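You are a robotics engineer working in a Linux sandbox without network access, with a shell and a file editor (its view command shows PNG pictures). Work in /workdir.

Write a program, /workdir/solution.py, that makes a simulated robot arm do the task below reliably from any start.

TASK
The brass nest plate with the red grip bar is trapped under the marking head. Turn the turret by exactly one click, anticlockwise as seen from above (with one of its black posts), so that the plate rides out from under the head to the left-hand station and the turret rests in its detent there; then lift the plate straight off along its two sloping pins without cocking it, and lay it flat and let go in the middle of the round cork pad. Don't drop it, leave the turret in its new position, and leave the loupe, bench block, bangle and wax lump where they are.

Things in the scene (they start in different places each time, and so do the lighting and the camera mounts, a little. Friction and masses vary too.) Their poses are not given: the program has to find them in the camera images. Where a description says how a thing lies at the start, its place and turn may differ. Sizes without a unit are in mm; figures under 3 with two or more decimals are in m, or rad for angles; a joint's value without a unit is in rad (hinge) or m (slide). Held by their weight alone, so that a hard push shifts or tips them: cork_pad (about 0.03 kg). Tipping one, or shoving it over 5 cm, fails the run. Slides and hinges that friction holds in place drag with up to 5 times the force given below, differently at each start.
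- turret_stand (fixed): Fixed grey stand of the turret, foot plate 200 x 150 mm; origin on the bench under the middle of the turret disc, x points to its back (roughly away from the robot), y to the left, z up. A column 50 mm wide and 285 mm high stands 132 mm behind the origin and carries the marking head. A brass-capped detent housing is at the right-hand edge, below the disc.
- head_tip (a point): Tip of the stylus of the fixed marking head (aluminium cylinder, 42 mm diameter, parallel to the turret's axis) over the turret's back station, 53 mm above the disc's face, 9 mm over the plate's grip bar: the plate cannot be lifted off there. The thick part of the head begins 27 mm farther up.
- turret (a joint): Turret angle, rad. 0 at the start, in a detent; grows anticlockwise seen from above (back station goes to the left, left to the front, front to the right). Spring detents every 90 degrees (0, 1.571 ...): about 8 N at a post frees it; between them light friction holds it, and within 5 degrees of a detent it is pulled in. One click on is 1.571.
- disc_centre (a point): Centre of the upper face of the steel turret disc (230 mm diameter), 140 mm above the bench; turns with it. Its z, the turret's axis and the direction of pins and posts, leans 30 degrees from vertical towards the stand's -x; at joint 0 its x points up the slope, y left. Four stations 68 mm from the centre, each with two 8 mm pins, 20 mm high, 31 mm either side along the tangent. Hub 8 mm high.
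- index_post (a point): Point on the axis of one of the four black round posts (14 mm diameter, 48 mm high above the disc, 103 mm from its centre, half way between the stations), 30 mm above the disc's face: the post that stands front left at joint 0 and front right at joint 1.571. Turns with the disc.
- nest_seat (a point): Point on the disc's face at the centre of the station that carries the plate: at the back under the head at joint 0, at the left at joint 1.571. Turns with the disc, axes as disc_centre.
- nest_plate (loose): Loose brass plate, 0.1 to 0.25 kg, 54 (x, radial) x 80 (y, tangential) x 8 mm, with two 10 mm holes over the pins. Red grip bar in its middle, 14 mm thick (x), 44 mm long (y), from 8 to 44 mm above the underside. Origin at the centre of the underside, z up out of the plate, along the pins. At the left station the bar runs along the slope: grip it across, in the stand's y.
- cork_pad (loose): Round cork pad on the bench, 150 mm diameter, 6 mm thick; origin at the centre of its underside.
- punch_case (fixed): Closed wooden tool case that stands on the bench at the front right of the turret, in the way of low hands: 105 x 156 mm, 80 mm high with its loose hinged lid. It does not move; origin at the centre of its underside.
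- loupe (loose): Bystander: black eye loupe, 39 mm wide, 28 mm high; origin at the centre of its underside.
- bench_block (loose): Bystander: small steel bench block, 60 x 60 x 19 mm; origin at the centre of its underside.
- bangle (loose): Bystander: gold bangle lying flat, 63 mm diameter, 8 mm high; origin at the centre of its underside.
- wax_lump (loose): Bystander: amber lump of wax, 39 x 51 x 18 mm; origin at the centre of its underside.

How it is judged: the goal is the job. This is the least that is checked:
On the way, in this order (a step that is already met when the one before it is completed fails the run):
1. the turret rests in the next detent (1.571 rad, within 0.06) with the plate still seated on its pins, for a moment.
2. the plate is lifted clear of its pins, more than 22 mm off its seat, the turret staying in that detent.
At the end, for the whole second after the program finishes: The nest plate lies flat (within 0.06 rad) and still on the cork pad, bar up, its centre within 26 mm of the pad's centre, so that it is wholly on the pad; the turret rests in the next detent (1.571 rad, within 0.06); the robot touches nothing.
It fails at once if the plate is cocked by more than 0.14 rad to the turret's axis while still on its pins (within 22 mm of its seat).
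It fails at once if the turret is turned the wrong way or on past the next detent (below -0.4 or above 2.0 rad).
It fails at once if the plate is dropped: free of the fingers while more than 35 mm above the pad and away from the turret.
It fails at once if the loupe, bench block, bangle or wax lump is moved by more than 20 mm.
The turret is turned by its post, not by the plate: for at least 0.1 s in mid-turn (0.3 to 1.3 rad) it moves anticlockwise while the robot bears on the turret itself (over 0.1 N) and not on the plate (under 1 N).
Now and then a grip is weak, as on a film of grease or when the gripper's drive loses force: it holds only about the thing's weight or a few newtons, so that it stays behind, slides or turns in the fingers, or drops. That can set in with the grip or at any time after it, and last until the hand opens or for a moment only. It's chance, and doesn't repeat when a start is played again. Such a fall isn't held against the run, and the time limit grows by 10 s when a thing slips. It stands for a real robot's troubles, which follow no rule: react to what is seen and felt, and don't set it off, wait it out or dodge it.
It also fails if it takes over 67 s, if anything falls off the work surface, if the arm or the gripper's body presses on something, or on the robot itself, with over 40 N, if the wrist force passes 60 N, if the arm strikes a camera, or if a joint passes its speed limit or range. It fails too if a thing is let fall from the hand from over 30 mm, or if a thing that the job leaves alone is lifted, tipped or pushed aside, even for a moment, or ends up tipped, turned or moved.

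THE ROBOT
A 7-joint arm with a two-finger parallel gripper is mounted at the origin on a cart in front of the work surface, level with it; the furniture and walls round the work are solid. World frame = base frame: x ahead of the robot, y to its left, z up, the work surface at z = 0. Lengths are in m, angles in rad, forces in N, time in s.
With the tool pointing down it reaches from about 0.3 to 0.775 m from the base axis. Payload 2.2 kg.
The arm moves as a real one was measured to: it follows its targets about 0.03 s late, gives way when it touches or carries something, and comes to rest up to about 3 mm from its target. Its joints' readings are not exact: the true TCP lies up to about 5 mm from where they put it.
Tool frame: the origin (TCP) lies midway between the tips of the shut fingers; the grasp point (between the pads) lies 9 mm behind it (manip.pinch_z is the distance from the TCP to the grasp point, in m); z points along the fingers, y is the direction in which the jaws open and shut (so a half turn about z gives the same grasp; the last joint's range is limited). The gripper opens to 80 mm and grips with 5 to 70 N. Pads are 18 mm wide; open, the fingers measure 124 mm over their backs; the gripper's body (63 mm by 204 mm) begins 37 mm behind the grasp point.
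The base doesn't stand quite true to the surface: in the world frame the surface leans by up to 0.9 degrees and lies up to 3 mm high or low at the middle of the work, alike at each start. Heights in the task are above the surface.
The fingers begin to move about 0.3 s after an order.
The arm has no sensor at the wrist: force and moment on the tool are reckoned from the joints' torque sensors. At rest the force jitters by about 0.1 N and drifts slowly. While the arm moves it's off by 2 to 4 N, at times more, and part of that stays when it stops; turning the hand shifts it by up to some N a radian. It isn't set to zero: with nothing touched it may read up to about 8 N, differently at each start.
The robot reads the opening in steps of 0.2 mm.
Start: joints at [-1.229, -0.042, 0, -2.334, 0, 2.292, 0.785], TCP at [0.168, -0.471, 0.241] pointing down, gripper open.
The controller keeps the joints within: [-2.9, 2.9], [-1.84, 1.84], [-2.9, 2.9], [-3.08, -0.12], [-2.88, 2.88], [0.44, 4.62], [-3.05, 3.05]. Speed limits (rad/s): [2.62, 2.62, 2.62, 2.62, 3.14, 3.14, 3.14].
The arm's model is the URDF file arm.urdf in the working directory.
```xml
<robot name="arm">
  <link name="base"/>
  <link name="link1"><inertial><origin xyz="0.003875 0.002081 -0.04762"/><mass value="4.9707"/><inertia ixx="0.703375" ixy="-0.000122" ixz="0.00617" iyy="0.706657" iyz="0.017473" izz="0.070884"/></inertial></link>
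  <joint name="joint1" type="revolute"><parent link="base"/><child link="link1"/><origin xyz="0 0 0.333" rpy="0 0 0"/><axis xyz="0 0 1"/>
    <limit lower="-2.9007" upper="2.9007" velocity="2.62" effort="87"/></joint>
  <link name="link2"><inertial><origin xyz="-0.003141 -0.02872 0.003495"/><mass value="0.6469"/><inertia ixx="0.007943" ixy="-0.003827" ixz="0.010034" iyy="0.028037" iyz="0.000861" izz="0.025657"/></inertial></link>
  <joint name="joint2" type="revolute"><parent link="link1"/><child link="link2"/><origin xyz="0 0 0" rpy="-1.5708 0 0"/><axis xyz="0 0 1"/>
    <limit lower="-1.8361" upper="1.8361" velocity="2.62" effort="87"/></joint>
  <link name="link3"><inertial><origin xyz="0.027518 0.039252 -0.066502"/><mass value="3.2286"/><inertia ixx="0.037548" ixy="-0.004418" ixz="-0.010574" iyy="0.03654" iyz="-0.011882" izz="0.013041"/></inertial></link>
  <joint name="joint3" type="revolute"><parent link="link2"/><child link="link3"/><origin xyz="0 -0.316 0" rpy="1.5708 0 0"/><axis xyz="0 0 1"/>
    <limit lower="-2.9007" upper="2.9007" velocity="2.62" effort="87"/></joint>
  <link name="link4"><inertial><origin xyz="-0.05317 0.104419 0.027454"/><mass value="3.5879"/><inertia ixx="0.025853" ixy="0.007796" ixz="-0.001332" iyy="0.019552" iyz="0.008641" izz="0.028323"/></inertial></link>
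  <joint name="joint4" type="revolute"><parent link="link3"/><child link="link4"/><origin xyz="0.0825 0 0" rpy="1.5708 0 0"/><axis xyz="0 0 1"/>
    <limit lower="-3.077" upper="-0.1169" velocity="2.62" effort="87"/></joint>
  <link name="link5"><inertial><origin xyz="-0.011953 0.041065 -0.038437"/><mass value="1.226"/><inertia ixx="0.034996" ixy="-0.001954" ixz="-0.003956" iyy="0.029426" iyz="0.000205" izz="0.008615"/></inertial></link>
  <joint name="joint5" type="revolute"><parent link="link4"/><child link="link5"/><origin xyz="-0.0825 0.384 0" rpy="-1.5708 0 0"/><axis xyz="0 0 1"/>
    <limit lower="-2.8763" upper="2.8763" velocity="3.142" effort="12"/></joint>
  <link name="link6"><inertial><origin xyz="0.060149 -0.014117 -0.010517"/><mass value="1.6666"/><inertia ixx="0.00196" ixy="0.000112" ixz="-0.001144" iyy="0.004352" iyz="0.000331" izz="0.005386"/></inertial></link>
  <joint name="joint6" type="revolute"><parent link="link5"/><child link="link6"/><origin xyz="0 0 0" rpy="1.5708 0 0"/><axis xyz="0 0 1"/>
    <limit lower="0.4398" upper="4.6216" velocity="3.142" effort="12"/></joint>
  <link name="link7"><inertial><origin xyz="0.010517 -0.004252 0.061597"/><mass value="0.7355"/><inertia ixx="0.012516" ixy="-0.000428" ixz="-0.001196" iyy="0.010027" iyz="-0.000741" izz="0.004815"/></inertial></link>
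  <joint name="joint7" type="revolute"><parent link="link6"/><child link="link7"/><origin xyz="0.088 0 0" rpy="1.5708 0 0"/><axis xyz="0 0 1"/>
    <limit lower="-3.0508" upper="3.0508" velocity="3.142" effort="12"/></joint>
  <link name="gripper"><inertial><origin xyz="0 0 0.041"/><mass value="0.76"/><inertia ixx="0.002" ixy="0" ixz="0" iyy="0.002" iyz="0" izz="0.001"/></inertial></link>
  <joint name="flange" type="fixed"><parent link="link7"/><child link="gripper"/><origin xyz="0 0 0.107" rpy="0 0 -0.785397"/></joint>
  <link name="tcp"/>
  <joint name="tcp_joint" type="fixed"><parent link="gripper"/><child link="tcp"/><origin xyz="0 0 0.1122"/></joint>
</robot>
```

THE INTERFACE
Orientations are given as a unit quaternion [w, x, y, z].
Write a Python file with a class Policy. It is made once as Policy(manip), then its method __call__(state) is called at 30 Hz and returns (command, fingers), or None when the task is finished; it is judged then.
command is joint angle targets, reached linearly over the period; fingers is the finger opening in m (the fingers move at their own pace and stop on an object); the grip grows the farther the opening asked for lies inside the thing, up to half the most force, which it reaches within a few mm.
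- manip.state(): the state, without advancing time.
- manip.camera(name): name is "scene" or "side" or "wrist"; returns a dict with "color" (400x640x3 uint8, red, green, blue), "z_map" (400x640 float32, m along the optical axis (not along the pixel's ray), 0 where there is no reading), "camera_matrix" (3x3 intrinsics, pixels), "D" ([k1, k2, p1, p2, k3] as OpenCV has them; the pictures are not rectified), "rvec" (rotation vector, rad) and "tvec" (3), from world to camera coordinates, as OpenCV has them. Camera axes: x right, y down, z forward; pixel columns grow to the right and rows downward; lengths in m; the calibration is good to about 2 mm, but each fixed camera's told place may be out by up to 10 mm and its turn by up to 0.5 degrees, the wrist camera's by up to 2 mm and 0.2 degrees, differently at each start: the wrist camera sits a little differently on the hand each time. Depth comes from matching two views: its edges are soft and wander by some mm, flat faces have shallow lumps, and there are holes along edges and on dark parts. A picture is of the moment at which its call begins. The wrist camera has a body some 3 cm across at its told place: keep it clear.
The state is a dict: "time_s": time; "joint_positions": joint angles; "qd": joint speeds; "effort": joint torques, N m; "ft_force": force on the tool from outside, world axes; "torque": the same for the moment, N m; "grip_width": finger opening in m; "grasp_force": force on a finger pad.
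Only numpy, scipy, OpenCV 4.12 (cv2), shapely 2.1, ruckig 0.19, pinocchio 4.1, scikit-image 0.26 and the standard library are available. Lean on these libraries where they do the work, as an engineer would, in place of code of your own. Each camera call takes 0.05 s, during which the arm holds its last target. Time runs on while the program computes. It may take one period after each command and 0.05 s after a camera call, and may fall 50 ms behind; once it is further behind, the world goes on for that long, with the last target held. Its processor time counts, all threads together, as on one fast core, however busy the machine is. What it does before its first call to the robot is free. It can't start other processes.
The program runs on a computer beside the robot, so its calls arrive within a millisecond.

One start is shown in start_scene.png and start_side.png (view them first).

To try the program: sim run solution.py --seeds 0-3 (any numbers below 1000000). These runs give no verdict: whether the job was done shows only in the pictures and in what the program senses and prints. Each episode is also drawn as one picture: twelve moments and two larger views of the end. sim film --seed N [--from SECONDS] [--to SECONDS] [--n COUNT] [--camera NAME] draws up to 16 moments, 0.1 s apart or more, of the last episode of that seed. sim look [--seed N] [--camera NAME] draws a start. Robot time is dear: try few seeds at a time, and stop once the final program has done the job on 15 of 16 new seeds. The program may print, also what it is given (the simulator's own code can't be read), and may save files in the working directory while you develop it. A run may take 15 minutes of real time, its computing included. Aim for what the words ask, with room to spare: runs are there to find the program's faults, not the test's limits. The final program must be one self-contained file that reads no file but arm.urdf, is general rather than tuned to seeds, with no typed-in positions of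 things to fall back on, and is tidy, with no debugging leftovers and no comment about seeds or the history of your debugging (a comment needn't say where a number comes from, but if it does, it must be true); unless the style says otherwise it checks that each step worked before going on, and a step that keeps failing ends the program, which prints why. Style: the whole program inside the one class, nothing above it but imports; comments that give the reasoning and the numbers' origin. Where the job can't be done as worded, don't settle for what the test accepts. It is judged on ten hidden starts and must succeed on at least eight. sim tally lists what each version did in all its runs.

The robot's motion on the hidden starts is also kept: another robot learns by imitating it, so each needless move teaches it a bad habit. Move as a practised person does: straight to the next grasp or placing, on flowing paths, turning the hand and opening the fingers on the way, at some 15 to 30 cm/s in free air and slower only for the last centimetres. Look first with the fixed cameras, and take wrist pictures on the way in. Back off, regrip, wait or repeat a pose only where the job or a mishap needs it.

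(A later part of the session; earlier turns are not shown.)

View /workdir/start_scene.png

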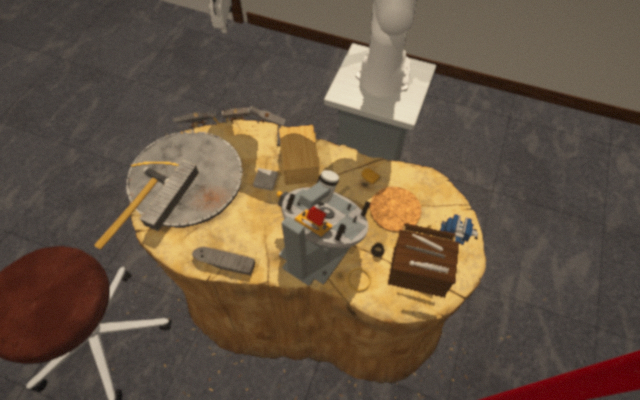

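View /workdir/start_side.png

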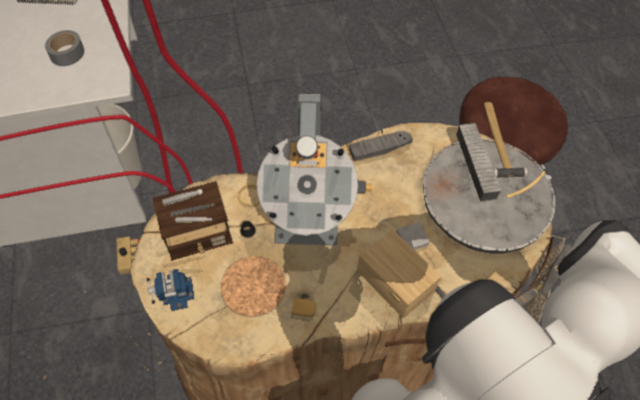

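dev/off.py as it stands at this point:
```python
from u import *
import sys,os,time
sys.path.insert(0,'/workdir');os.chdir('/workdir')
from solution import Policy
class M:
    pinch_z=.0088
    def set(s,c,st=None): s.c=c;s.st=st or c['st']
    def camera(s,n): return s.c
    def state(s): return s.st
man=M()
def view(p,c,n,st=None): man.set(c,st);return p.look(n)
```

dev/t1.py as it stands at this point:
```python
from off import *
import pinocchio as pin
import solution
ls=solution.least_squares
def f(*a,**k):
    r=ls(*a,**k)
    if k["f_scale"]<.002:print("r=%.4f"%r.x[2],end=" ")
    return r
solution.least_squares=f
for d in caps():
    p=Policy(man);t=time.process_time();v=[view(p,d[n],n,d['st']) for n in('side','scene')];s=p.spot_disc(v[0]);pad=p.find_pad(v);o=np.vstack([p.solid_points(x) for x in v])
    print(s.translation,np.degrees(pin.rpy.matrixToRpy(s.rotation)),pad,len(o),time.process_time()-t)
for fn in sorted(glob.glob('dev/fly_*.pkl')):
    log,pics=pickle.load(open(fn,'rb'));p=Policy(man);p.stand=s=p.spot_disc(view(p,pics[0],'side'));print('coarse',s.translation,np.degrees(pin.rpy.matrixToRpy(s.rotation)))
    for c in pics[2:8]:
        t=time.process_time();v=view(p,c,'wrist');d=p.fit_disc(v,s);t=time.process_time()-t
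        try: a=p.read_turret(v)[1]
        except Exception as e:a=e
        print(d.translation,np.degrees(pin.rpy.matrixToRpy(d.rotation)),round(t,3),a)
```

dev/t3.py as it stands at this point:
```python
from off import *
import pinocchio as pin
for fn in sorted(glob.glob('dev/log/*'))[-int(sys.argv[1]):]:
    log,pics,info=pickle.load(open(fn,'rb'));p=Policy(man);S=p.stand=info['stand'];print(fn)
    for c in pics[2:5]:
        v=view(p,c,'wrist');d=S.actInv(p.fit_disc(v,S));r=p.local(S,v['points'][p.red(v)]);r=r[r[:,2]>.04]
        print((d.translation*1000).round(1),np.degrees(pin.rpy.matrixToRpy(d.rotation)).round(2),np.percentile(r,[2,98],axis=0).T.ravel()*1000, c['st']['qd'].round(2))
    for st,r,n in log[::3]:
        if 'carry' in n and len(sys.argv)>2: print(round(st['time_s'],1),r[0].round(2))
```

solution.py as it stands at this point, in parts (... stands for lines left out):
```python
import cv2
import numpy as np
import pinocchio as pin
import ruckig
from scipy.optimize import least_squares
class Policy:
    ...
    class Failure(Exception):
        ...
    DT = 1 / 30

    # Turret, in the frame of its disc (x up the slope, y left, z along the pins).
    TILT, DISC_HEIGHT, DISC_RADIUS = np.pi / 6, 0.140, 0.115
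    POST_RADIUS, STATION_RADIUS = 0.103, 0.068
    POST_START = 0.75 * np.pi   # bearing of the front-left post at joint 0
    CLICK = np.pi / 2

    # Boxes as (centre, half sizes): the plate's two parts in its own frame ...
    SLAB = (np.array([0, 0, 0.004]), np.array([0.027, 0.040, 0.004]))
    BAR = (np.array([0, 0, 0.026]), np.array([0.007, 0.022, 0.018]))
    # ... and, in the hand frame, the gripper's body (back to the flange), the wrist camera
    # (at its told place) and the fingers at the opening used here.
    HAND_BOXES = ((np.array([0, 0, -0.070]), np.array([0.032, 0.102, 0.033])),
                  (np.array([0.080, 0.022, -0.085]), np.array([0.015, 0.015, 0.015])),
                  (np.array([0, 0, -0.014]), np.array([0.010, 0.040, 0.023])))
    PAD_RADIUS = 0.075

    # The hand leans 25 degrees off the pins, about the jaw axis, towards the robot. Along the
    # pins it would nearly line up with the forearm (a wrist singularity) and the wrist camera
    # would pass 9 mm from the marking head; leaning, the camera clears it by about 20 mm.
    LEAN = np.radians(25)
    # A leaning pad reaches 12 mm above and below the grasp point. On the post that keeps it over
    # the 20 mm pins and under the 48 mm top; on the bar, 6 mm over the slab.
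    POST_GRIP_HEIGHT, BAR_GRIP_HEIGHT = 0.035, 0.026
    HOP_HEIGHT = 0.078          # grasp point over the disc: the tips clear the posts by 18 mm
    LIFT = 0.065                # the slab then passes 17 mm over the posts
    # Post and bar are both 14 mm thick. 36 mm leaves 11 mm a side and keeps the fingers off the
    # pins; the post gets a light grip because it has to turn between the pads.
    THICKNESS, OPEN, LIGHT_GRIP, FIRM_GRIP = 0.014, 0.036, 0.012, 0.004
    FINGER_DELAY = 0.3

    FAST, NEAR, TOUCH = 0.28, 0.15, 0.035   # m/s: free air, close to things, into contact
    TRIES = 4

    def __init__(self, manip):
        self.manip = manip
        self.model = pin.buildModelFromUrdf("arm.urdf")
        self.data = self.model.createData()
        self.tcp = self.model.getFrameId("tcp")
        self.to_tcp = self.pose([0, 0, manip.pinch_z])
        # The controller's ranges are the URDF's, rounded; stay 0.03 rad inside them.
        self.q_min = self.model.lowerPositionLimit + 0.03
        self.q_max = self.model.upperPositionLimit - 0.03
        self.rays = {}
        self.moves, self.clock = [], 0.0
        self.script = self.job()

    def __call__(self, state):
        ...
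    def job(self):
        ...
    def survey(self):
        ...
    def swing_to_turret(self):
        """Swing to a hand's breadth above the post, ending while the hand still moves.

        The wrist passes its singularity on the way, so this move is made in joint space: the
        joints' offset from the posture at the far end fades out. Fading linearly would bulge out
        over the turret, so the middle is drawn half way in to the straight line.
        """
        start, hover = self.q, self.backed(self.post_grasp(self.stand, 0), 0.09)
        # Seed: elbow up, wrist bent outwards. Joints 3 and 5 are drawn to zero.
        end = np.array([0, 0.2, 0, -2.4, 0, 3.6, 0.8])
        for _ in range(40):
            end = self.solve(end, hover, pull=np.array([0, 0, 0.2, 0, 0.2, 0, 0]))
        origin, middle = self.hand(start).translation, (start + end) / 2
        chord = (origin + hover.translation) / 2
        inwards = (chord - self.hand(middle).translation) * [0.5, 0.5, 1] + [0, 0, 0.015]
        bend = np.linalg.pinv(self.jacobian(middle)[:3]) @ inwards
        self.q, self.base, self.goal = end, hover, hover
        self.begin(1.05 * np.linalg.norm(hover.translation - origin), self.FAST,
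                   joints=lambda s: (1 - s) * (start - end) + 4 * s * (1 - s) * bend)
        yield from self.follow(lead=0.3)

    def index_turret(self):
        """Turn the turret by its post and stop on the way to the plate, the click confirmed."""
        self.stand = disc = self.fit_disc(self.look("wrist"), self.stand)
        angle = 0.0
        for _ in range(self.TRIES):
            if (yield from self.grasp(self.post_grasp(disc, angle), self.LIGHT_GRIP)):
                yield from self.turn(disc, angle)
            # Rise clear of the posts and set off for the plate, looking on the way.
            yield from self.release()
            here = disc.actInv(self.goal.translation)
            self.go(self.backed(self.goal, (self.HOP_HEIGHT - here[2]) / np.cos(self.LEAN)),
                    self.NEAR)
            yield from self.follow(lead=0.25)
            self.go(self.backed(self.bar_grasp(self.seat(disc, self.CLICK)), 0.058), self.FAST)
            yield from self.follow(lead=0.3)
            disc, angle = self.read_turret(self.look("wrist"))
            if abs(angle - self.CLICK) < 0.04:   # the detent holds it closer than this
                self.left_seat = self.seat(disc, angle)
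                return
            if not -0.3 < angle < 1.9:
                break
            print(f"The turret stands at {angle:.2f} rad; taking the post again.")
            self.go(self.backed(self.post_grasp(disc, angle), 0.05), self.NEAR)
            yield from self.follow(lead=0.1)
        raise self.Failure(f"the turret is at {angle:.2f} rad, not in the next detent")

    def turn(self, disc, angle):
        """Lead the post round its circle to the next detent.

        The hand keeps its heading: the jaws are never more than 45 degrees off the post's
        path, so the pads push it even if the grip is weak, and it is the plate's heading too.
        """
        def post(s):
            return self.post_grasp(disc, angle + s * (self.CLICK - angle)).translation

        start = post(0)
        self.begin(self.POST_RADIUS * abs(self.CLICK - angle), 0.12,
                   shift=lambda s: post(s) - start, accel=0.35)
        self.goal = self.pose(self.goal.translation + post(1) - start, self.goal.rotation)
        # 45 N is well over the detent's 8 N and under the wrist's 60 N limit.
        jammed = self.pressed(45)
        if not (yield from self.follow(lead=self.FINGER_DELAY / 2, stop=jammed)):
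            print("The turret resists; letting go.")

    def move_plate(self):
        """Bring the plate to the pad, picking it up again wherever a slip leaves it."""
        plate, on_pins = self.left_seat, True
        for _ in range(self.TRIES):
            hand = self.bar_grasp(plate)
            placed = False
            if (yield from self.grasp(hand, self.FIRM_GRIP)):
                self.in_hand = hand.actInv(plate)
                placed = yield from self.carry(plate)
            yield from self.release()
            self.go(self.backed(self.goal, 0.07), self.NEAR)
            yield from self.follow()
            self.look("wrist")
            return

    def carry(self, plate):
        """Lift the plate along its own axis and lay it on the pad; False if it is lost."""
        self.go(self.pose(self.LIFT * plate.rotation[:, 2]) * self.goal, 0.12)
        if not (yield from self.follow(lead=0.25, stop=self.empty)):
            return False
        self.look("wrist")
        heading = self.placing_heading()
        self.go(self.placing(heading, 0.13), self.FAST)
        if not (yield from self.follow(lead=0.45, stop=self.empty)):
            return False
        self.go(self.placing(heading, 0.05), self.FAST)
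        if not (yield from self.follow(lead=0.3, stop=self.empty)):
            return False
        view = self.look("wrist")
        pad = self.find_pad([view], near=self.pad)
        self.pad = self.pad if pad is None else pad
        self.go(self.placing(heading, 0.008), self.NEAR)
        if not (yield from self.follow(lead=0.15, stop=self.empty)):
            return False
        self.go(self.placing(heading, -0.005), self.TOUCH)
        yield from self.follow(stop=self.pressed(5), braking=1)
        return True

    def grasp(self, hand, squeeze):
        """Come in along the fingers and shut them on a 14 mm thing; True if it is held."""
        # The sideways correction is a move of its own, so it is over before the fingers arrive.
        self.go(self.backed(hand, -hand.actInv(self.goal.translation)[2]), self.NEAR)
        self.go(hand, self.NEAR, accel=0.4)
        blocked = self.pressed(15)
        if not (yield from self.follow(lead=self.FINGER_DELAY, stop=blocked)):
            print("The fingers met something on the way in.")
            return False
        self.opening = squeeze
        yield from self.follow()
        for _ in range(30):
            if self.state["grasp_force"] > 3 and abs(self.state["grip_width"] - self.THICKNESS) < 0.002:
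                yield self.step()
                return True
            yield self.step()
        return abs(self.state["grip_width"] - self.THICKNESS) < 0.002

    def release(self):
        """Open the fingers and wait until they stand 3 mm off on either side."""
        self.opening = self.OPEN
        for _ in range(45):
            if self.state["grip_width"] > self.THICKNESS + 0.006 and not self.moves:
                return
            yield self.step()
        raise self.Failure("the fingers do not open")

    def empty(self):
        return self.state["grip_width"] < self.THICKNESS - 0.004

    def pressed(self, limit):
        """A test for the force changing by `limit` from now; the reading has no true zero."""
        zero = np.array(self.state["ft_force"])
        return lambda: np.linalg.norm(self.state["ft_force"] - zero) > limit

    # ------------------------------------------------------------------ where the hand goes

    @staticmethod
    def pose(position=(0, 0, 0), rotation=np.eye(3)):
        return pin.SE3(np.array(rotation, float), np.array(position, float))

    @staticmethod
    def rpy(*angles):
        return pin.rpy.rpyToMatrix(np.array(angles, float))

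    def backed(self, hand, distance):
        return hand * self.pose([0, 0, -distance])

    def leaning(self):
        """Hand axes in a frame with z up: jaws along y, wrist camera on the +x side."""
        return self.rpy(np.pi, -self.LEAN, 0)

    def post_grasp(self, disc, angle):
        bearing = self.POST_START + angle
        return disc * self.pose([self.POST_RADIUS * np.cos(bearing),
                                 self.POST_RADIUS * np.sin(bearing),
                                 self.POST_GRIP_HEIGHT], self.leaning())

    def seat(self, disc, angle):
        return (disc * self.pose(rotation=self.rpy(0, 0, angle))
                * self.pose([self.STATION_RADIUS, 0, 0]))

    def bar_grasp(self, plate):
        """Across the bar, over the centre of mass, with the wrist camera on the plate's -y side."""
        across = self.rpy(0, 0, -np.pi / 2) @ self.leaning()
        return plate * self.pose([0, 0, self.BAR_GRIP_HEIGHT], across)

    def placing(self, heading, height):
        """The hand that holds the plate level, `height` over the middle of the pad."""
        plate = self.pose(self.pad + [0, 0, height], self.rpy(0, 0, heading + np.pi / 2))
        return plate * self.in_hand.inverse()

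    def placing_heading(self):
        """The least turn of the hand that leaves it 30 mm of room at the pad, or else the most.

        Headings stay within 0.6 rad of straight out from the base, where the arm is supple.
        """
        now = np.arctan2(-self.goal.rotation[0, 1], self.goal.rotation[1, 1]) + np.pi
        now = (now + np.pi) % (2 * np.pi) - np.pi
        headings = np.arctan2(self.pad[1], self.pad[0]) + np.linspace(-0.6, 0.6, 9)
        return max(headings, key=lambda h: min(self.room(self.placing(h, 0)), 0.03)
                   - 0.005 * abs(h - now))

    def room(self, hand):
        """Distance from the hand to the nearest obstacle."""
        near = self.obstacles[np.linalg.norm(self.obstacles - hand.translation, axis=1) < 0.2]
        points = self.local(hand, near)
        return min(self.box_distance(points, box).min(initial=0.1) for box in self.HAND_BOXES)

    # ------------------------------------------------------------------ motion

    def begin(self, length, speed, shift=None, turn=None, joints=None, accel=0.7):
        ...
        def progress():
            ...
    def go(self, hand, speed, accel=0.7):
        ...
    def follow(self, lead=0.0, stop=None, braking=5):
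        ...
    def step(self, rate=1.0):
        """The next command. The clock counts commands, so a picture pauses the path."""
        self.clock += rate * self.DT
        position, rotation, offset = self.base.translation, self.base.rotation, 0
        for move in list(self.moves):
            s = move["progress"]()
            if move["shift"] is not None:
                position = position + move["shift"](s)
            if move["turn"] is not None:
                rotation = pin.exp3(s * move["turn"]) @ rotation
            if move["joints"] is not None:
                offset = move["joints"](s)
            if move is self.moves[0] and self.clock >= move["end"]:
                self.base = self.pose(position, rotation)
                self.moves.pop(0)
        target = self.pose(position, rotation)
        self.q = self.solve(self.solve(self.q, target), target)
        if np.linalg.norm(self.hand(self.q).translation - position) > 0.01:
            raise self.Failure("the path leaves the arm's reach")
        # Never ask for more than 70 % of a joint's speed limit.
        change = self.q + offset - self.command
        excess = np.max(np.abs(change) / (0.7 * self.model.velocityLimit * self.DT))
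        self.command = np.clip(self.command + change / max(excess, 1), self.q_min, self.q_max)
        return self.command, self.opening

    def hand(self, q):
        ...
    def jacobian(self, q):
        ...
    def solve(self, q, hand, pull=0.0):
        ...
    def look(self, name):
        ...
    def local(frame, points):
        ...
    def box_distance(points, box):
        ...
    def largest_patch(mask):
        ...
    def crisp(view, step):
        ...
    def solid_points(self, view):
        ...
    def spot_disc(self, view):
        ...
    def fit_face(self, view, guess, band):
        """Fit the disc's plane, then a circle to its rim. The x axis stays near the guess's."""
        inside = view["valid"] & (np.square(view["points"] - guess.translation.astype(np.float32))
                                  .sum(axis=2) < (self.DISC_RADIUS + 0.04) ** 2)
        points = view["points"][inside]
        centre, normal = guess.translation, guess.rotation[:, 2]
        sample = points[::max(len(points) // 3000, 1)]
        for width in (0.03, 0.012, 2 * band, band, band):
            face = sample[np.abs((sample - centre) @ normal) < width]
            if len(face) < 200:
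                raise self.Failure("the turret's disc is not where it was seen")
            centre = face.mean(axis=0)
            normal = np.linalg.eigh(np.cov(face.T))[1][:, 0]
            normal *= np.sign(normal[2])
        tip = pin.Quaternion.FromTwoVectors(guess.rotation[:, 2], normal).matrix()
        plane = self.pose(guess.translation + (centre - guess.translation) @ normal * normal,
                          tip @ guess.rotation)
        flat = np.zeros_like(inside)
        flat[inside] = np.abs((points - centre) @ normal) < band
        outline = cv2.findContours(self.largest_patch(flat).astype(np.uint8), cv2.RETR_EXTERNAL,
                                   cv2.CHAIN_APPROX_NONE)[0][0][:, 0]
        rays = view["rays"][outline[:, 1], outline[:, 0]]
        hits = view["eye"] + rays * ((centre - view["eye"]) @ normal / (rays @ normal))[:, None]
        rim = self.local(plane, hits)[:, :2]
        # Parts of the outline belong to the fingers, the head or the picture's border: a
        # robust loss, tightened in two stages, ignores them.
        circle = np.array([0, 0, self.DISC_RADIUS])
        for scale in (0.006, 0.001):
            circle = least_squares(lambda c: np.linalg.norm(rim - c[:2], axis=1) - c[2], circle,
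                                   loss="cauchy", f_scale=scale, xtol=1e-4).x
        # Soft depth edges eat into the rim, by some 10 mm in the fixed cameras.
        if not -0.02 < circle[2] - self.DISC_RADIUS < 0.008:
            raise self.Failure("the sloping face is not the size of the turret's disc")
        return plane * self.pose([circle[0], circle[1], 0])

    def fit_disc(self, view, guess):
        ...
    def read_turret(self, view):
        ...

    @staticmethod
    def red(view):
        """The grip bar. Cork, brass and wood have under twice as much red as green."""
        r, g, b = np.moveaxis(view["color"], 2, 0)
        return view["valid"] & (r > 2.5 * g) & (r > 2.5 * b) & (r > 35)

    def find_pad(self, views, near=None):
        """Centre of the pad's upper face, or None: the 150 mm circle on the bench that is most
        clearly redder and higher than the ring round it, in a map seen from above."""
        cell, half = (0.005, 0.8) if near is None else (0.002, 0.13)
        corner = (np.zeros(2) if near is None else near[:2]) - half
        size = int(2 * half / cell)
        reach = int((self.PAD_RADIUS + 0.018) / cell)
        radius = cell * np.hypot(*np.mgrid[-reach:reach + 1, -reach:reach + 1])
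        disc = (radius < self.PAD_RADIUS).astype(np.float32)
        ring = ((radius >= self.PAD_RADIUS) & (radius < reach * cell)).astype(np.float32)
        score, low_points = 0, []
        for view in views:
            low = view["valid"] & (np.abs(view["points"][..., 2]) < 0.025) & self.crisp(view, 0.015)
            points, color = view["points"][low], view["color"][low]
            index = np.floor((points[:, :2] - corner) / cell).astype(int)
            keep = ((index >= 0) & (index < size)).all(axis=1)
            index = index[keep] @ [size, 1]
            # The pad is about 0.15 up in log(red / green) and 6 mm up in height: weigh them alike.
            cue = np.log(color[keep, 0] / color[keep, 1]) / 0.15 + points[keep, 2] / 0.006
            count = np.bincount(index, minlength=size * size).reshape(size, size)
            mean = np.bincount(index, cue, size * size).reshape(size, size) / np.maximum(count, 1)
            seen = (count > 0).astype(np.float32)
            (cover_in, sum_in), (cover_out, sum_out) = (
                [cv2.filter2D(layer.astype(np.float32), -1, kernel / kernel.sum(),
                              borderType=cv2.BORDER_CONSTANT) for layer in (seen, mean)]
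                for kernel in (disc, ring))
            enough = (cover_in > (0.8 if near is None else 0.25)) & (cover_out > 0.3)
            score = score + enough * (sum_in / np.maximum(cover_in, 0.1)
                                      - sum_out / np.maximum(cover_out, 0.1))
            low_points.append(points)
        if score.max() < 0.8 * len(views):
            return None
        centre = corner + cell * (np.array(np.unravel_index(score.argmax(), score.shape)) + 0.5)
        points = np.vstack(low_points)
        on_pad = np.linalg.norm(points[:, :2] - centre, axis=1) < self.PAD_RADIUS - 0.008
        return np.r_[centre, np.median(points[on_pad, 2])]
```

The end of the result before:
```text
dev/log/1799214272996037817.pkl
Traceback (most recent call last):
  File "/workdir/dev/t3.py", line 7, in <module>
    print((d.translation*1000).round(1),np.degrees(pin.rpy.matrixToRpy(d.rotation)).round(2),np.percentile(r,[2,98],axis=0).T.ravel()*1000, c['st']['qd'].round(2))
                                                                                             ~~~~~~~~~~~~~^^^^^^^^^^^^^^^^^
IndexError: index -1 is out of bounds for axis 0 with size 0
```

```bash
cd /workdir; sed -i 's/r=r\[r\[:,2\]>.04\]/r=np.r_[r[r[:,2]>.04]] if (r[:,2]>.04).any() else np.zeros((1,3))/' dev/t3.py; python dev/t3.py 2 1
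```

```text
dev/log/1799214272996037817.pkl
[0. 0. 0.] [-0.02  0.02  0.02] [0. 0. 0. 0. 0. 0.] [0.36 0.44 0.   0.11 0.   0.55 0.01]
[ 1.6 -5.4  0.6] [-0.07 -0.03 -0.18] [-20.1177  19.9739  60.4429  72.5425  40.7007  45.3889] [ 0.38 -0.06  0.11  0.1   0.6  -0.19 -0.14]
Traceback (most recent call last):
  File "/workdir/dev/t3.py", line 6, in <module>
    v=view(p,c,'wrist');d=S.actInv(p.fit_disc(v,S));r=p.local(S,v['points'][p.red(v)]);r=np.r_[r[r[:,2]>.04]] if (r[:,2]>.04).any() else np.zeros((1,3))
                                   ~~~~~~~~~~^^^^^
  File "/workdir/solution.py", line 479, in fit_disc
    face = self.fit_face(view, guess, band=0.003)
  File "/workdir/solution.py", line 474, in fit_face
    raise self.Failure("the sloping face is not the size of the turret's disc")
solution.Policy.Failure: the sloping face is not the size of the turret's disc
```

```bash
cd /workdir; cat > dev/t4.py <<'E'
from off import *
import solution
ims=[]
for fn in sorted(glob.glob('dev/log/*'))[-2:]:
    log,pics,info=pickle.load(open(fn,'rb'));p=Policy(man);S=p.stand=info['stand'];row=[]
    for c in pics[2:4]:
        v=view(p,c,'wrist');d=p.fit_disc(v,S);im=c['color'][...,::-1].copy();print(S.actInv(d.translation))
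        P,ok=cloud(c);h=p.local(d,P)[...,2];im2=cv2.applyColorMap(np.clip((h+.01)/.02*255,0,255).astype('u1'),cv2.COLORMAP_TURBO);im2[~ok]=0
        a=np.linspace(0,2*np.pi,60);cir=lambda x,y,z,r:np.c_[x+r*np.cos(a),y+r*np.sin(a),a*0+z]
        pts=np.vstack([cir(0,0,0,.115),cir(0,0,.008,.022)]+[cir(.0728*i,.0728*j,z,.007) for i in(1,-1) for j in(1,-1) for z in(.048,)])
        uv=cv2.projectPoints(pts@d.rotation.T+d.translation,np.array(c['rvec']),np.array(c['tvec']),np.array(c['camera_matrix']),np.array(c['D']))[0][:,0]
        for u in uv.round().astype(int):
            cv2.circle(im,tuple(u.tolist()),1,(0,255,0),-1);cv2.circle(im2,tuple(u.tolist()),1,(255,255,255),-1)
        row+=[im[:,120:600],im2[:,120:600]]
    ims.append(np.hstack(row))
cv2.imwrite('dev/a.png',np.vstack(ims))
E
python dev/t4.py
```

View /workdir/dev/a.png

```text
[0. 0. 0.]
[ 0.0016 -0.0054  0.0006]
[ 0.  0. -0.]
[ 0.0016 -0.0049  0.0002]
```

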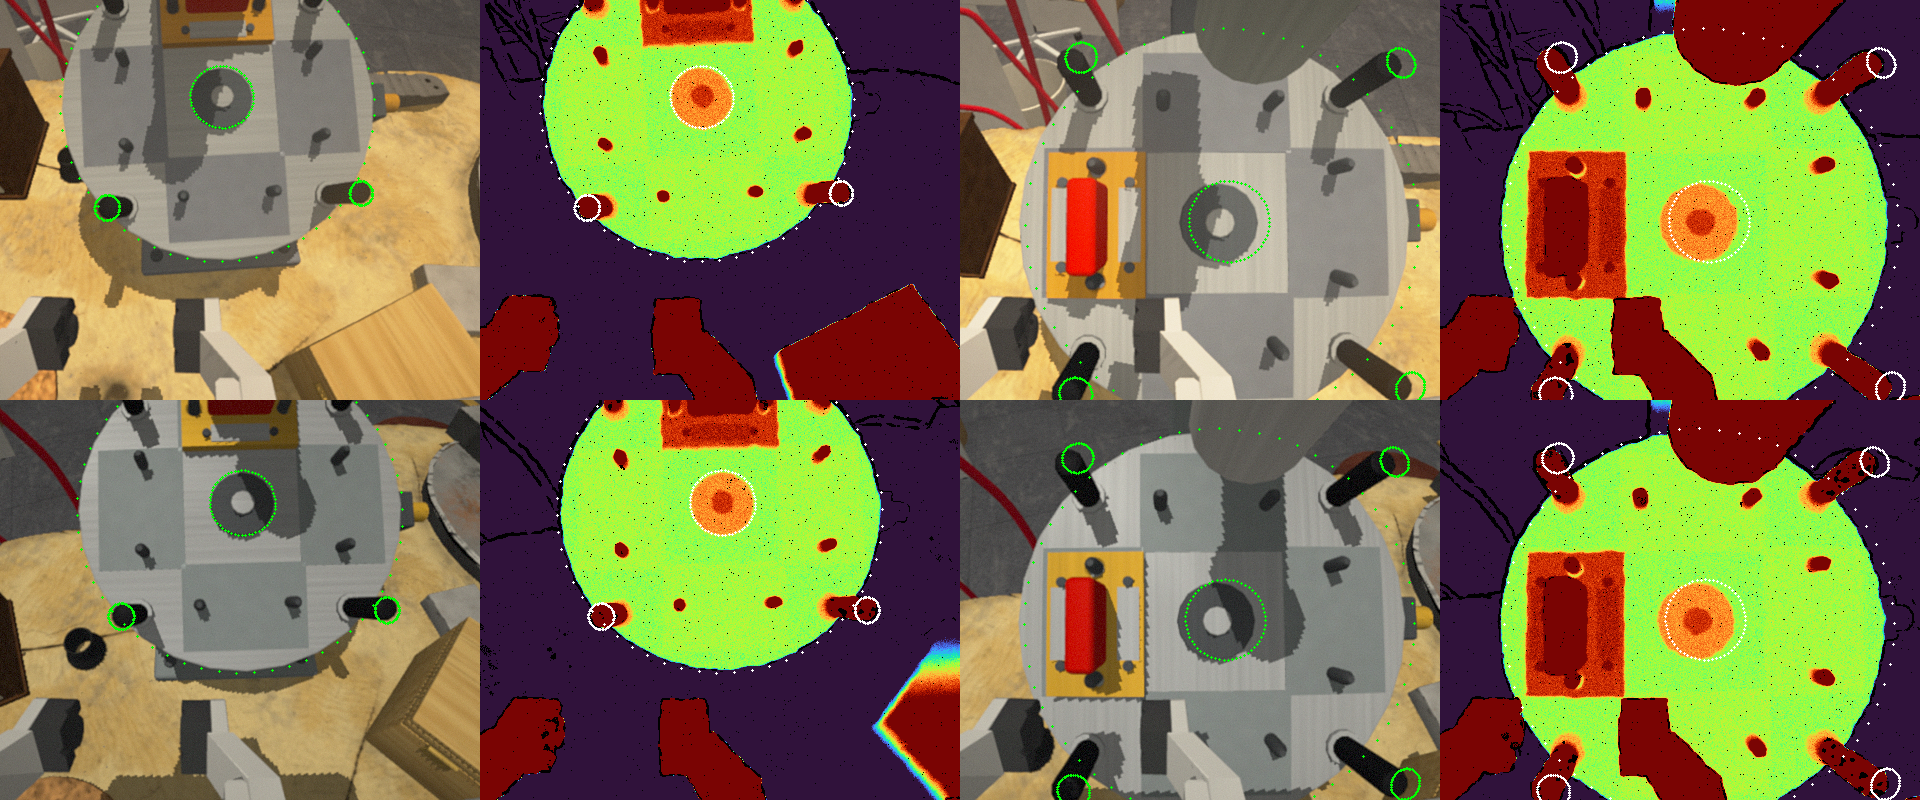

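```bash
cd /workdir; python - <<'E'
s=open('solution.py').read()
def rep(a,b,new):
    global s
    i=s.index(a);j=s.index(b,i);s=s[:i]+new+s[j:]
def one(a,b):
    global s
    assert s.count(a)==1,a
    s=s.replace(a,b)

rep('    # Boxes as','    PAD_RADIUS','''    # Boxes in the hand frame, as (centre, half sizes): the gripper's body (back to the flange),
    # the wrist camera (at its told place) and the fingers at the opening used here.
    HAND_BOXES = ((np.array([0, 0, -0.070]), np.array([0.032, 0.102, 0.033])),
                  (np.array([0.080, 0.022, -0.085]), np.array([0.015, 0.015, 0.015])),
                  (np.array([0, 0, -0.014]), np.array([0.010, 0.040, 0.023])))
''')
one('0.036, 0.012, 0.004','0.036, 0.0133, 0.004')
one('self.moves, self.clock = [], 0.0','self.moves, self.clock, self.pace = [], 0.0, 1.0')
one('''        start, hover = self.q, self.backed(self.post_grasp(self.stand, 0), 0.09)
''','''        start = self.q
        hover = self.shifted(self.post_grasp(self.stand, 0), 0.08 * self.stand.rotation[:, 2])
''')
rep('    def index_turret','    def release','''    def index_turret(self):
        """Turn the turret by its post, and confirm the click on the way to the plate."""
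        self.stand = disc = self.fit_disc(self.look("wrist"), self.stand)
        angle, axis = 0.0, disc.rotation[:, 2]
        for _ in range(self.TRIES):
            if (yield from self.grasp(self.post_grasp(disc, angle), axis, self.LIGHT_GRIP)):
                yield from self.turn(disc, angle)
            yield from self.release()
            rise = self.HOP_HEIGHT - disc.actInv(self.goal.translation)[2]
            self.go(self.shifted(self.goal, rise * axis), self.NEAR)
            yield from self.follow(lead=0.3)
            self.go(self.backed(self.bar_grasp(self.seat(disc, self.CLICK)), 0.058), self.FAST)
            yield from self.follow(lead=0.4)
            disc, angle = self.read_turret(self.look("wrist"))
            if abs(angle - self.CLICK) < 0.04:   # the detent holds it closer than this
                self.left_seat = self.seat(disc, angle)
                return
            if not -0.3 < angle < 1.9:
                break
            print(f"The turret stands at {angle:.2f} rad; taking the post again.")
            above = (self.HOP_HEIGHT - self.POST_GRIP_HEIGHT) * axis
            self.go(self.shifted(self.post_grasp(disc, angle), above), self.NEAR)
            yield from self.follow(lead=0.1)
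        raise self.Failure(f"the turret is at {angle:.2f} rad, not in the next detent")

    def turn(self, disc, angle):
        """Lead the post round its circle to the next detent."""
        start, end = self.post_grasp(disc, angle), self.post_grasp(disc, self.CLICK)
        self.begin(self.POST_RADIUS * abs(self.CLICK - angle), self.NEAR, accel=0.35,
                   shift=lambda s: (self.post_grasp(disc, angle + s * (self.CLICK - angle))
                                    .translation - start.translation),
                   turn=pin.log3(end.rotation @ start.rotation.T))
        self.goal = end
        # 45 N is well over the detent's 8 N and under the wrist's 60 N limit.
        if not (yield from self.follow(lead=0.2, stop=self.pressed(45))):
            print("The turret resists; letting go.")

    def move_plate(self):
        """Bring the plate to the pad, picking it up again wherever a slip leaves it."""
        plate = self.left_seat
        hand = self.bar_grasp(plate)
        for attempt in range(self.TRIES):
            if attempt:
                hand = yield from self.return_to(plate)
            if (yield from self.grasp(hand, -hand.rotation[:, 2], self.FIRM_GRIP)):
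                self.in_hand = hand.actInv(plate)
                if not (yield from self.carry(plate)):
                    print("The plate slipped.")
            yield from self.release()
            self.go(self.backed(self.goal, 0.06), self.NEAR)
            yield from self.follow()
            plate = yield from self.find_plate()
            offset = plate.translation - self.pad
            # Inside the 26 mm and 0.06 rad asked for by about what the camera can be out.
            if np.linalg.norm(offset) < 0.018 and self.tilt(plate) < 0.05:
                return
        raise self.Failure(f"the plate is not on the pad after {self.TRIES} tries")

    def carry(self, plate):
        """Lift the plate along its own axis and lay it on the pad; False if it is lost."""
        up = plate.rotation[:, 2]
        self.go(self.shifted(self.goal, self.LIFT * up), 0.12)
        if not (yield from self.follow(lead=0.3, stop=self.empty)):
            return False
        if not self.check_hold(self.look("wrist")):
            yield from self.follow()
            return False
        # Stay high until clear of the turret and level the plate only on the way down: level and
        # high, the hand would line up with the forearm.
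        heading, lifted = self.placing_heading(), self.goal
        above = self.placing(heading, 0.035)
        way = lifted.translation + 0.7 * (above.translation - lifted.translation)
        way[2] = max(lifted.translation[2] - 0.05, above.translation[2])
        lean = pin.log3(above.rotation @ lifted.rotation.T) * [0.4, 0.4, 0.9]
        self.go(self.pose(way, pin.exp3(lean) @ lifted.rotation), self.FAST)
        if not (yield from self.follow(lead=0.5, stop=self.empty)):
            return False
        self.go(above, self.FAST)
        if not (yield from self.follow(lead=0.3, stop=self.empty)):
            return False
        view = self.look("wrist")
        if not self.check_hold(view):
            yield from self.follow()
            return False
        pad = self.find_pad([view], near=self.pad)
        if pad is not None:
            self.pad = pad
        self.go(self.placing(heading, 0.008), self.NEAR)
        if not (yield from self.follow(lead=0.2, stop=self.empty)):
            return False
        # Aim 3 mm into the cork; the arm gives about 1 mm a newton, so that is a light touch.
        self.go(self.placing(heading, -0.003), self.TOUCH)
        yield from self.follow(lead=0.15, stop=self.pressed(6), braking=1)
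        return True

    def check_hold(self, view):
        """See how the plate lies in the hand; False if it is not between the pads."""
        plate = self.locate_plate(view)
        if plate is None:   # not made out: trust the fingers
            return not self.empty()
        seen = view["hand"].actInv(plate)
        # Between flat pads it can only slide in their plane and turn about the jaw axis.
        side = np.array([0, np.sign(self.in_hand.rotation[1, 0]), 0])
        up = seen.rotation[:, 2] * [1, 0, 1]
        up /= np.linalg.norm(up)
        self.in_hand = self.pose(seen.translation * [1, 0, 1], np.c_[side, np.cross(up, side), up])
        pinch = seen.inverse().translation
        return abs(pinch[0]) < 0.01 and abs(pinch[1]) < 0.035 and pinch[2] < 0.056

    def find_plate(self):
        """The pose of the plate once let go. If the wrist camera does not have it in view, the
        fixed cameras say where to look."""
        plate = self.locate_plate(self.look("wrist"))
        for name in ("scene", "side"):
            if plate is not None:
                break
            bar = self.bar_points(self.look(name))
            if len(bar):
                yield from self.travel(self.viewpoint(bar.mean(axis=0)))
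                plate = self.locate_plate(self.look("wrist"))
        if plate is None:
            raise self.Failure("the plate is out of sight or has tipped over")
        return plate

    def return_to(self, plate):
        """Go back to above a plate that is not where it should be; return the grasp for it."""
        if self.tilt(plate) > 1.0:
            raise self.Failure("the plate lies on its side, with its bar out of reach")
        hand = self.best_grasp(plate)
        yield from self.travel(self.backed(hand, 0.06))
        return hand

    def travel(self, hand):
        """Move the empty hand to a pose near the work, over the turret's posts if need be."""
        for share in np.linspace(0, 1, 9)[1:-1]:
            if self.room(pin.SE3.Interpolate(self.goal, hand, share)) < 0.01:
                height = max(self.goal.translation[2], hand.translation[2], 0.19)
                for pose in (self.goal, hand):
                    self.go(self.pose([*pose.translation[:2], height], pose.rotation), self.FAST)
                    yield from self.follow(lead=0.25)
                break
        self.go(hand, self.FAST)
        if not (yield from self.follow(stop=self.pressed(20))):
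            raise self.Failure("the hand met something on its way to the plate")

    def grasp(self, hand, axis, squeeze):
        """Come in along `axis` and shut the fingers on a 14 mm thing; True if it is held."""
        # The sideways correction is a move of its own, so it is over before the fingers arrive.
        distance = (self.goal.translation - hand.translation) @ axis
        self.go(self.shifted(hand, distance * axis), self.NEAR)
        self.go(hand, self.NEAR, accel=0.5)
        # The fingers take 0.3 s to answer and 0.2 s to shut: they touch just as the hand stops.
        blocked = self.pressed(15)
        arrived = yield from self.follow(lead=0.45, stop=blocked)
        if arrived:
            self.opening = squeeze
            arrived = yield from self.follow(stop=blocked)
        if not arrived:
            print("The fingers met something on the way in.")
            return False
        for _ in range(30):
            closed = abs(self.state["grip_width"] - self.THICKNESS) < 0.001
            if closed and self.state["grasp_force"] > 2:
                break
            yield self.step()
        yield self.step()
        return abs(self.state["grip_width"] - self.THICKNESS) < 0.002

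''')
one('''            if self.state["grip_width"] > self.THICKNESS + 0.006 and not self.moves:''','''            if self.state["grip_width"] > self.THICKNESS + 0.006 and not self.moves:''')
rep('    def backed(self','    def seat','''    def shifted(self, pose, shift):
        return self.pose(pose.translation + shift, pose.rotation)

    def backed(self, hand, distance):
        return self.shifted(hand, -distance * hand.rotation[:, 2])

    @staticmethod
    def tilt(pose):
        return np.arccos(np.clip(pose.rotation[2, 2], -1, 1))

    @staticmethod
    def heading(hand):
        """Bearing of the hand's wrist-camera side, from its jaw axis, which stays about level."""
        return np.arctan2(hand.rotation[0, 1], -hand.rotation[1, 1])

    def post_grasp(self, disc, angle):
        """The jaws start 15 degrees off the post's path, so that a pad pushes it squarely out of
        the detent however weak the grip, and come round to the plate's heading by the end."""
        bearing = self.POST_START + angle
        return disc * self.pose([self.POST_RADIUS * np.cos(bearing),
                                 self.POST_RADIUS * np.sin(bearing), self.POST_GRIP_HEIGHT],
                                self.rpy(np.pi, -self.LEAN, (angle - self.CLICK) / 3))

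''')
rep('    def bar_grasp','    def placing(','''    def bar_grasp(self, plate, lean=LEAN, side=-1):
        """Across the bar, over the centre of mass, with the wrist camera on `side` of plate y."""
        return plate * self.pose([0, 0, self.BAR_GRIP_HEIGHT], self.rpy(np.pi, -lean, side * np.pi / 2))

    def best_grasp(self, plate):
        """The grasp for a plate that has slipped: one with room, then the least turn of the hand.
        On the bench an upright hand comes first, as it can take any heading by its last joint."""
        leans = (self.LEAN, 0) if plate.translation[2] > 0.05 else (0, self.LEAN)
        outwards = np.arctan2(plate.translation[1], plate.translation[0])
        options = []
        for rank, lean in enumerate(leans):
            for side in (-1, 1):
                hand = self.bar_grasp(plate, lean, side)
                twist = abs(np.angle(np.exp(1j * (self.heading(hand) - outwards))))
                room = min(self.room(hand), self.room(self.backed(hand, 0.05)), 0.015)
                if twist < 2.0 and room > 0.003:   # 2 rad is within the last joint's range
                    options.append((room - 0.002 * twist - 0.004 * rank, hand))
        if not options:
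            raise self.Failure("the plate lies where the hand has no room to take it")
        return max(options, key=lambda option: option[0])[1]

    def viewpoint(self, point):
        """A hand pose, clear of things, from which the wrist camera looks down on `point`."""
        axes = self.rpy(np.pi, -self.LEAN - (point[2] > 0.08) * self.TILT, np.arctan2(point[1], point[0]))
        poses = [self.backed(self.pose(point, axes), distance) for distance in (0.07, 0.10, 0.13)]
        return max(poses, key=lambda hand: min(self.room(hand), 0.03))

''')
rep('    def placing(','    def room','''    def placing(self, heading, height):
        """The hand that holds the plate level, `height` over the middle of the pad."""
        across = -np.sign(self.in_hand.rotation[1, 0]) * np.pi / 2
        plate = self.pose(self.pad + [0, 0, height], self.rpy(0, 0, heading + across))
        return plate * self.in_hand.inverse()

    def placing_heading(self):
        """The heading that leaves the hand 30 mm of room at the pad, or else the most, nearest
        to straight out from the base: there the wrist need not bend sideways."""
        outwards = np.arctan2(self.pad[1], self.pad[0])
        turns = np.linspace(-0.6, 0.6, 7)
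        return outwards + max(turns, key=lambda turn: min(self.room(self.placing(outwards + turn, 0)), 0.03)
                              - 0.01 * abs(turn))

''')
one('''        points = self.local(hand, near)
        return min(self.box_distance(points, box).min(initial=0.1) for box in self.HAND_BOXES)
''','''        points = self.local(hand, near)
        return min(np.linalg.norm(np.maximum(np.abs(points - centre) - half, 0), axis=1).min(initial=0.1)
                   for centre, half in self.HAND_BOXES[:2])
''')
rep('    @staticmethod\n    def box_distance','    @staticmethod\n    def largest','')
one('self.clock += rate * self.DT','self.clock += rate * self.pace * self.DT')
rep('        # Never ask','        return self.command, self.opening','''        # Slow the clock when a joint needs over half its speed limit; never ask for over 75 %.
        change = self.q + offset - self.command
        load = np.max(np.abs(change) / (self.model.velocityLimit * self.DT))
        self.pace = np.clip(self.pace * min(1.1, 0.5 / max(load, 1e-6)), 0.1, 1)
        self.command = np.clip(self.command + change / max(load / 0.75, 1), self.q_min, self.q_max)
''')
rep('        flat = np.zeros_like(inside)','        hits =','''        # The rim is where the face borders on something farther away, not on the plate, the
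        # posts, the fingers or the edge of the picture.
        height = np.where(view["valid"], (view["points"] - centre.astype(np.float32))
                          @ normal.astype(np.float32), -1)
        beyond = cv2.morphologyEx((height < -band).astype(np.uint8), cv2.MORPH_OPEN, np.ones((4, 4)))
        border = cv2.dilate(beyond, np.ones((3, 3))) > 0
        covered = cv2.dilate((height > 2 * band).astype(np.uint8), np.ones((5, 5))) > 0
        rays = view["rays"][inside & (np.abs(height) < band) & border & ~covered]
        if len(rays) < 60:
            raise self.Failure("the rim of the turret's disc is not in sight")
''')
one('''        # Parts of the outline belong to the fingers, the head or the picture's border: a
        # robust loss, tightened in two stages, ignores them.
''','''        # A robust loss, tightened in two stages, ignores what is left of other edges.
''')
one('''    def find_pad(''','''    def bar_points(self, view):
        """Points of the grip bar: the largest red patch on the bench near the turret or the pad."""
        mask = self.red(view)
        points = view["points"][mask]
        middle = (self.stand.translation + self.pad)[:2] / 2
        mask[mask] = ((np.linalg.norm(points[:, :2] - middle, axis=1) < 0.3)
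                      & (points[:, 2] > -0.015) & (points[:, 2] < 0.3))
        return view["points"][self.largest_patch(mask)]

    def locate_plate(self, view):
        """The plate's pose from close up, or None: the brass face round the foot of the bar gives
        its plane, the bar's outline on that plane its place and turn."""
        bar = self.bar_points(view).astype(float)
        if len(bar) < 80:
            return None
        middle = bar.mean(axis=0)
        r, g, b = np.moveaxis(view["color"], 2, 0)
        brass = view["points"][(b < 0.6 * g) & (r < 2 * g) & self.crisp(view, 0.004)]
        brass = brass[np.linalg.norm(brass - middle, axis=1) < 0.06].astype(float)
        if len(brass) < 60:
            return None
        brass = brass[::max(len(brass) // 500, 1)]
        # RANSAC among the planes from which the bar stands 36 mm out: bench and cork are much
        # the same colour as brass, but lie 8 mm farther down.
        a, b, c = brass[np.random.default_rng(0).integers(len(brass), size=(3, 300))]
        normals = np.cross(b - a, c - a)
        normals /= np.linalg.norm(normals, axis=1, keepdims=True) + 1e-12
        normals *= np.sign(((middle - a) * normals).sum(axis=1, keepdims=True))
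        levels = (a * normals).sum(axis=1)
        tops = np.percentile(bar[::max(len(bar) // 200, 1)] @ normals.T, 85, axis=0) - levels
        fits = (np.abs(brass @ normals.T - levels) < 0.0012) & (np.abs(tops - 0.036) < 0.004)
        face = brass[fits[:, fits.sum(axis=0).argmax()]]
        if len(face) < 40:
            return None
        up = np.linalg.eigh(np.cov(face.T))[1][:, 0]
        up *= np.sign((middle - face.mean(axis=0)) @ up)
        plane = self.pose(face.mean(axis=0), pin.Quaternion.FromTwoVectors(np.eye(3)[2], up).matrix())
        outline = self.local(plane, bar)
        outline = outline[outline[:, 2] > 0.030, :2]
        if len(outline) < 40:
            return None
        along = np.linalg.eigh(np.cov(outline.T))[1][:, 1]
        axes = self.rpy(0, 0, np.arctan2(along[1], along[0]) - np.pi / 2)
        low, high = np.percentile(outline @ axes[:2, :2], [2, 98], axis=0)
        if not (0.008 < high[0] - low[0] < 0.02 and 0.028 < high[1] - low[1] < 0.052):
            return None   # not the whole 14 x 44 mm top of the bar
        return plane * self.pose(rotation=axes) * self.pose([*(low + high) / 2, -0.008])

    def find_pad(''')
open('solution.py','w').write(s)
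E
cat > dev/t5.py <<'E'
from off import *
import pinocchio as pin
def show(T): return '%s %s'%((T.translation*1000).round(1),np.degrees(pin.rpy.matrixToRpy(T.rotation)).round(1))
for fn in sorted(glob.glob('dev/log/*'))[-int(sys.argv[1]):]:
    log,pics,info=pickle.load(open(fn,'rb'));p=Policy(man);S=p.stand=info['stand'];p.pad=info['pad'];print(fn)
    print('coarse',show(S.actInv(p.spot_disc(view(p,pics[0],'side')))))
    for k,c in enumerate(pics[2:]):
        v=view(p,c,c['name'])
        if c['name']!='wrist': print(c['name'],p.bar_points(v).mean(0));continue
        try: d=S.actInv(p.fit_disc(v,S));print(k,'disc',show(d))
        except Exception as e: pass
        t=time.process_time();pl=p.locate_plate(v);t=time.process_time()-t
        if pl is None: print(k,'no plate');continue
        print(k,'plate: stand',show(S.actInv(pl)),'pinch',(pl.actInv(v['hand'].translation)*1000).round(1),'lean %.1f'%np.degrees(np.arccos(-pl.rotation[:,2]@v['hand'].rotation[:,2])),'pad',((pl.translation-p.pad)*1000).round(1),'tilt %.3f'%p.tilt(pl),'t %.3f'%t)
E
OMP_NUM_THREADS=1 python dev/t5.py 2; cd dev; python t1.py | cut -c1-110
```

```text
dev/log/1799214272996037817.pkl
coarse [ -4.  -12.2   3.2] [-0.8 -0.  -1.3]
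0 disc [-0.7 -0.6  0. ] [-0.   0.  -0.2]
0 no plate
1 disc [-0.3 -0.7  0.6] [-0.1 -0.  -0.1]
1 plate: stand [ 0.  66.5  0.4] [-0.1 -0.  89.6] pinch [-12.1  32.2  78. ] lean 24.9 pad [ 202.1 -119.9  133.8] tilt 0.526 t 0.007
2 disc [ 0.9 -0.5  0.8] [-0.1 -0.1  1. ]
2 plate: stand [ 5.3 65.5 52.7] [ 0.  -0.4 90.1] pinch [-2.6  3.4 25.7] lean 25.1 pad [ 181.  -124.7  181.7] tilt 0.523 t 0.005
3 plate: stand [-174.6  197.    39.9] [31.1  1.4 88.5] pinch [-2.8  3.3 25.7] lean 25.2 pad [ 10.7 -21.5  80.8] tilt 0.021 t 0.007
4 plate: stand [-221.6  223.5  -27. ] [29.7  0.9 88. ] pinch [-3.4 28.6 88.3] lean 24.7 pad [-1.1  3.4 -0.6] tilt 0.007 t 0.006
dev/log/1799214273286361674.pkl
coarse [-1.9 -2.3  2.4] [-0.3 -0.1  0.3]
0 disc [-0.6 -0.6 -0. ] [-0.   0.  -0.2]
0 no plate
1 disc [ 0.1 -0.7  0.2] [-0.   0.   0.3]
1 plate: stand [-0.4 66.5 -0.1] [-0.1  0.2 90. ] pinch [-13.3  32.7  79.6] lean 24.9 pad [ 198.8 -148.1  133. ] tilt 0.525 t 0.004
2 disc [ 1.  -0.5  0.4] [0.1 0.  1.9]
2 plate: stand [ 4.  64.3 51.3] [ 0.6 -0.5 89.8] pinch [-0.8  2.9 26.4] lean 25.7 pad [ 177.1 -144.3  179.7] tilt 0.512 t 0.004
3 plate: stand [-247.   147.7   46.7] [ 29.8  -8.7 106.2] pinch [-0.7  2.9 26.5] lean 25.4 pad [-5.2 -2.1 51. ] tilt 0.017 t 0.005
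4 plate: stand [-270.9  151.3    1.2] [ 28.6  -8.8 106. ] pinch [-1.7 26.2 89.3] lean 24.8 pad [-2.1  1.1 -0.3] tilt 0.006 t 0.005
r=0.1073 [0.6127 0.0109 0.14  ] [  0.     -30.       8.2428] [0.4075 0.1975 0.0001] 8681 0.1468843660000001
r=0.1066 [ 0.6082 -0.0149  0.14  ] [  0.     -30.     -14.4628] [0.4525 0.1675 0.0008] 9363 0.1415730889999999
r=0.1067 [0.6056 0.0052 0.14  ] [  0.     -30.      -0.3984] [0.4275 0.1925 0.0025] 8849 0.13485483599999992
r=0.1054 [0.6187 0.0156 0.14  ] [  0.     -30.     -16.9982] [ 0.4425  0.2275 -0.0062] 8883 0.1298029410000001
r=0.1054 [0.6201 0.0044 0.14  ] [  0.     -30.      -9.0433] [0.4575 0.1175 0.0089] 9652 0.13018783899999997
r=0.1065 [0.6031 0.0263 0.14  ] [  0.     -30.     -13.8667] [0.4125 0.2275 0.0041] 9713 0.12710693100000015
r=0.1074 [0.6103 0.0067 0.14  ] [  0.     -30.      -7.4456] [0.4625 0.2125 0.0112] 12117 0.13014774100000004
r=0.1053 [0.6021 0.0464 0.14  ] [  0.     -30.      -9.7998] [0.4625 0.2175 0.0072] 9321 0.13188166700000004
r=0.1070 coarse [0.6116 0.0103 0.14  ] [  0.   -30.     8.59]
r=0.1114 r=0.1114 [0.6145 0.0224 0.1396] [ -0.0313 -30.0253  10.4347] 0.021 the plate is not on the turret
r=0.1114 r=0.1114 [0.6141 0.0227 0.1392] [  0.1132 -30.0039  10.0418] 0.024 0.021941921030265297
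r=0.1112 r=0.1112 [0.6137 0.0224 0.1388] [  0.2656 -29.9972   9.7071] 0.023 0.01688486968577482
r=0.1116 r=0.1116 [0.614  0.0227 0.1391] [  0.1849 -29.973    9.9436] 0.023 0.020465167592805887
r=0.1113 r=0.1113 [0.6144 0.0206 0.1397] [ -0.3211 -30.0464  10.8817] 0.023 0.03461978872646399
r=0.1118 r=0.1118 [0.6143 0.0225 0.1397] [  0.1131 -29.968   10.1212] 0.018 0.023150231903137575
r=0.1045 coarse [0.6212 0.0152 0.14  ] [  0.     -30.     -16.4461]
r=0.1116 r=0.1116 [0.6246 0.0156 0.1403] [  0.5115 -29.9649 -16.5967] 0.015 -0.0022764717806188443
r=0.1113 r=0.1113 [0.6237 0.0162 0.1386] [  0.5807 -29.9462 -16.8871] 0.017 -0.006669018681270987
r=0.1111 r=0.1111 [0.6237 0.0163 0.1381] [  0.5337 -29.8941 -16.8903] 0.017 -0.006720565850344389
r=0.1115 r=0.1115 [0.6237 0.016  0.1381] [  0.681 -29.868 -17.151] 0.017 -0.010668872426848377
r=0.1112 r=0.1112 [0.6231 0.0138 0.1391] [ -0.0439 -29.9621 -15.8175] 0.018 0.009505703451671154
r=0.1114 r=0.1114 [0.6244 0.0162 0.139 ] [  0.4253 -29.9209 -16.564 ] 0.023 -0.0017830408494448554
r=0.1074 coarse [0.6024 0.0268 0.14  ] [  0.     -30.     -13.9521]
r=0.1119 r=0.1119 [0.6118 0.0309 0.1389] [  0.1819 -29.9222 -14.4172] 0.017 -0.0070362231981160725
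r=0.1116 r=0.1116 [0.6113 0.0313 0.1377] [  0.382  -29.8781 -15.0255] 0.022 -0.016244834669377983
r=0.1115 r=0.1115 [0.6111 0.0313 0.1374] [  0.51   -29.8942 -15.2848] 0.022 -0.020165114426822936
r=0.1116 r=0.1116 [0.6111 0.0313 0.1374] [  0.4204 -29.8563 -15.0963] 0.024 -0.017318899553439106
r=0.1116 r=0.1116 [0.6109 0.0293 0.1381] [ -0.1747 -29.9456 -14.0749] 0.018 -0.0018576832806368035
r=0.1118 r=0.1118 [0.6118 0.0313 0.1384] [  0.2577 -29.8255 -14.6726] 0.023 -0.010909567771803741
```

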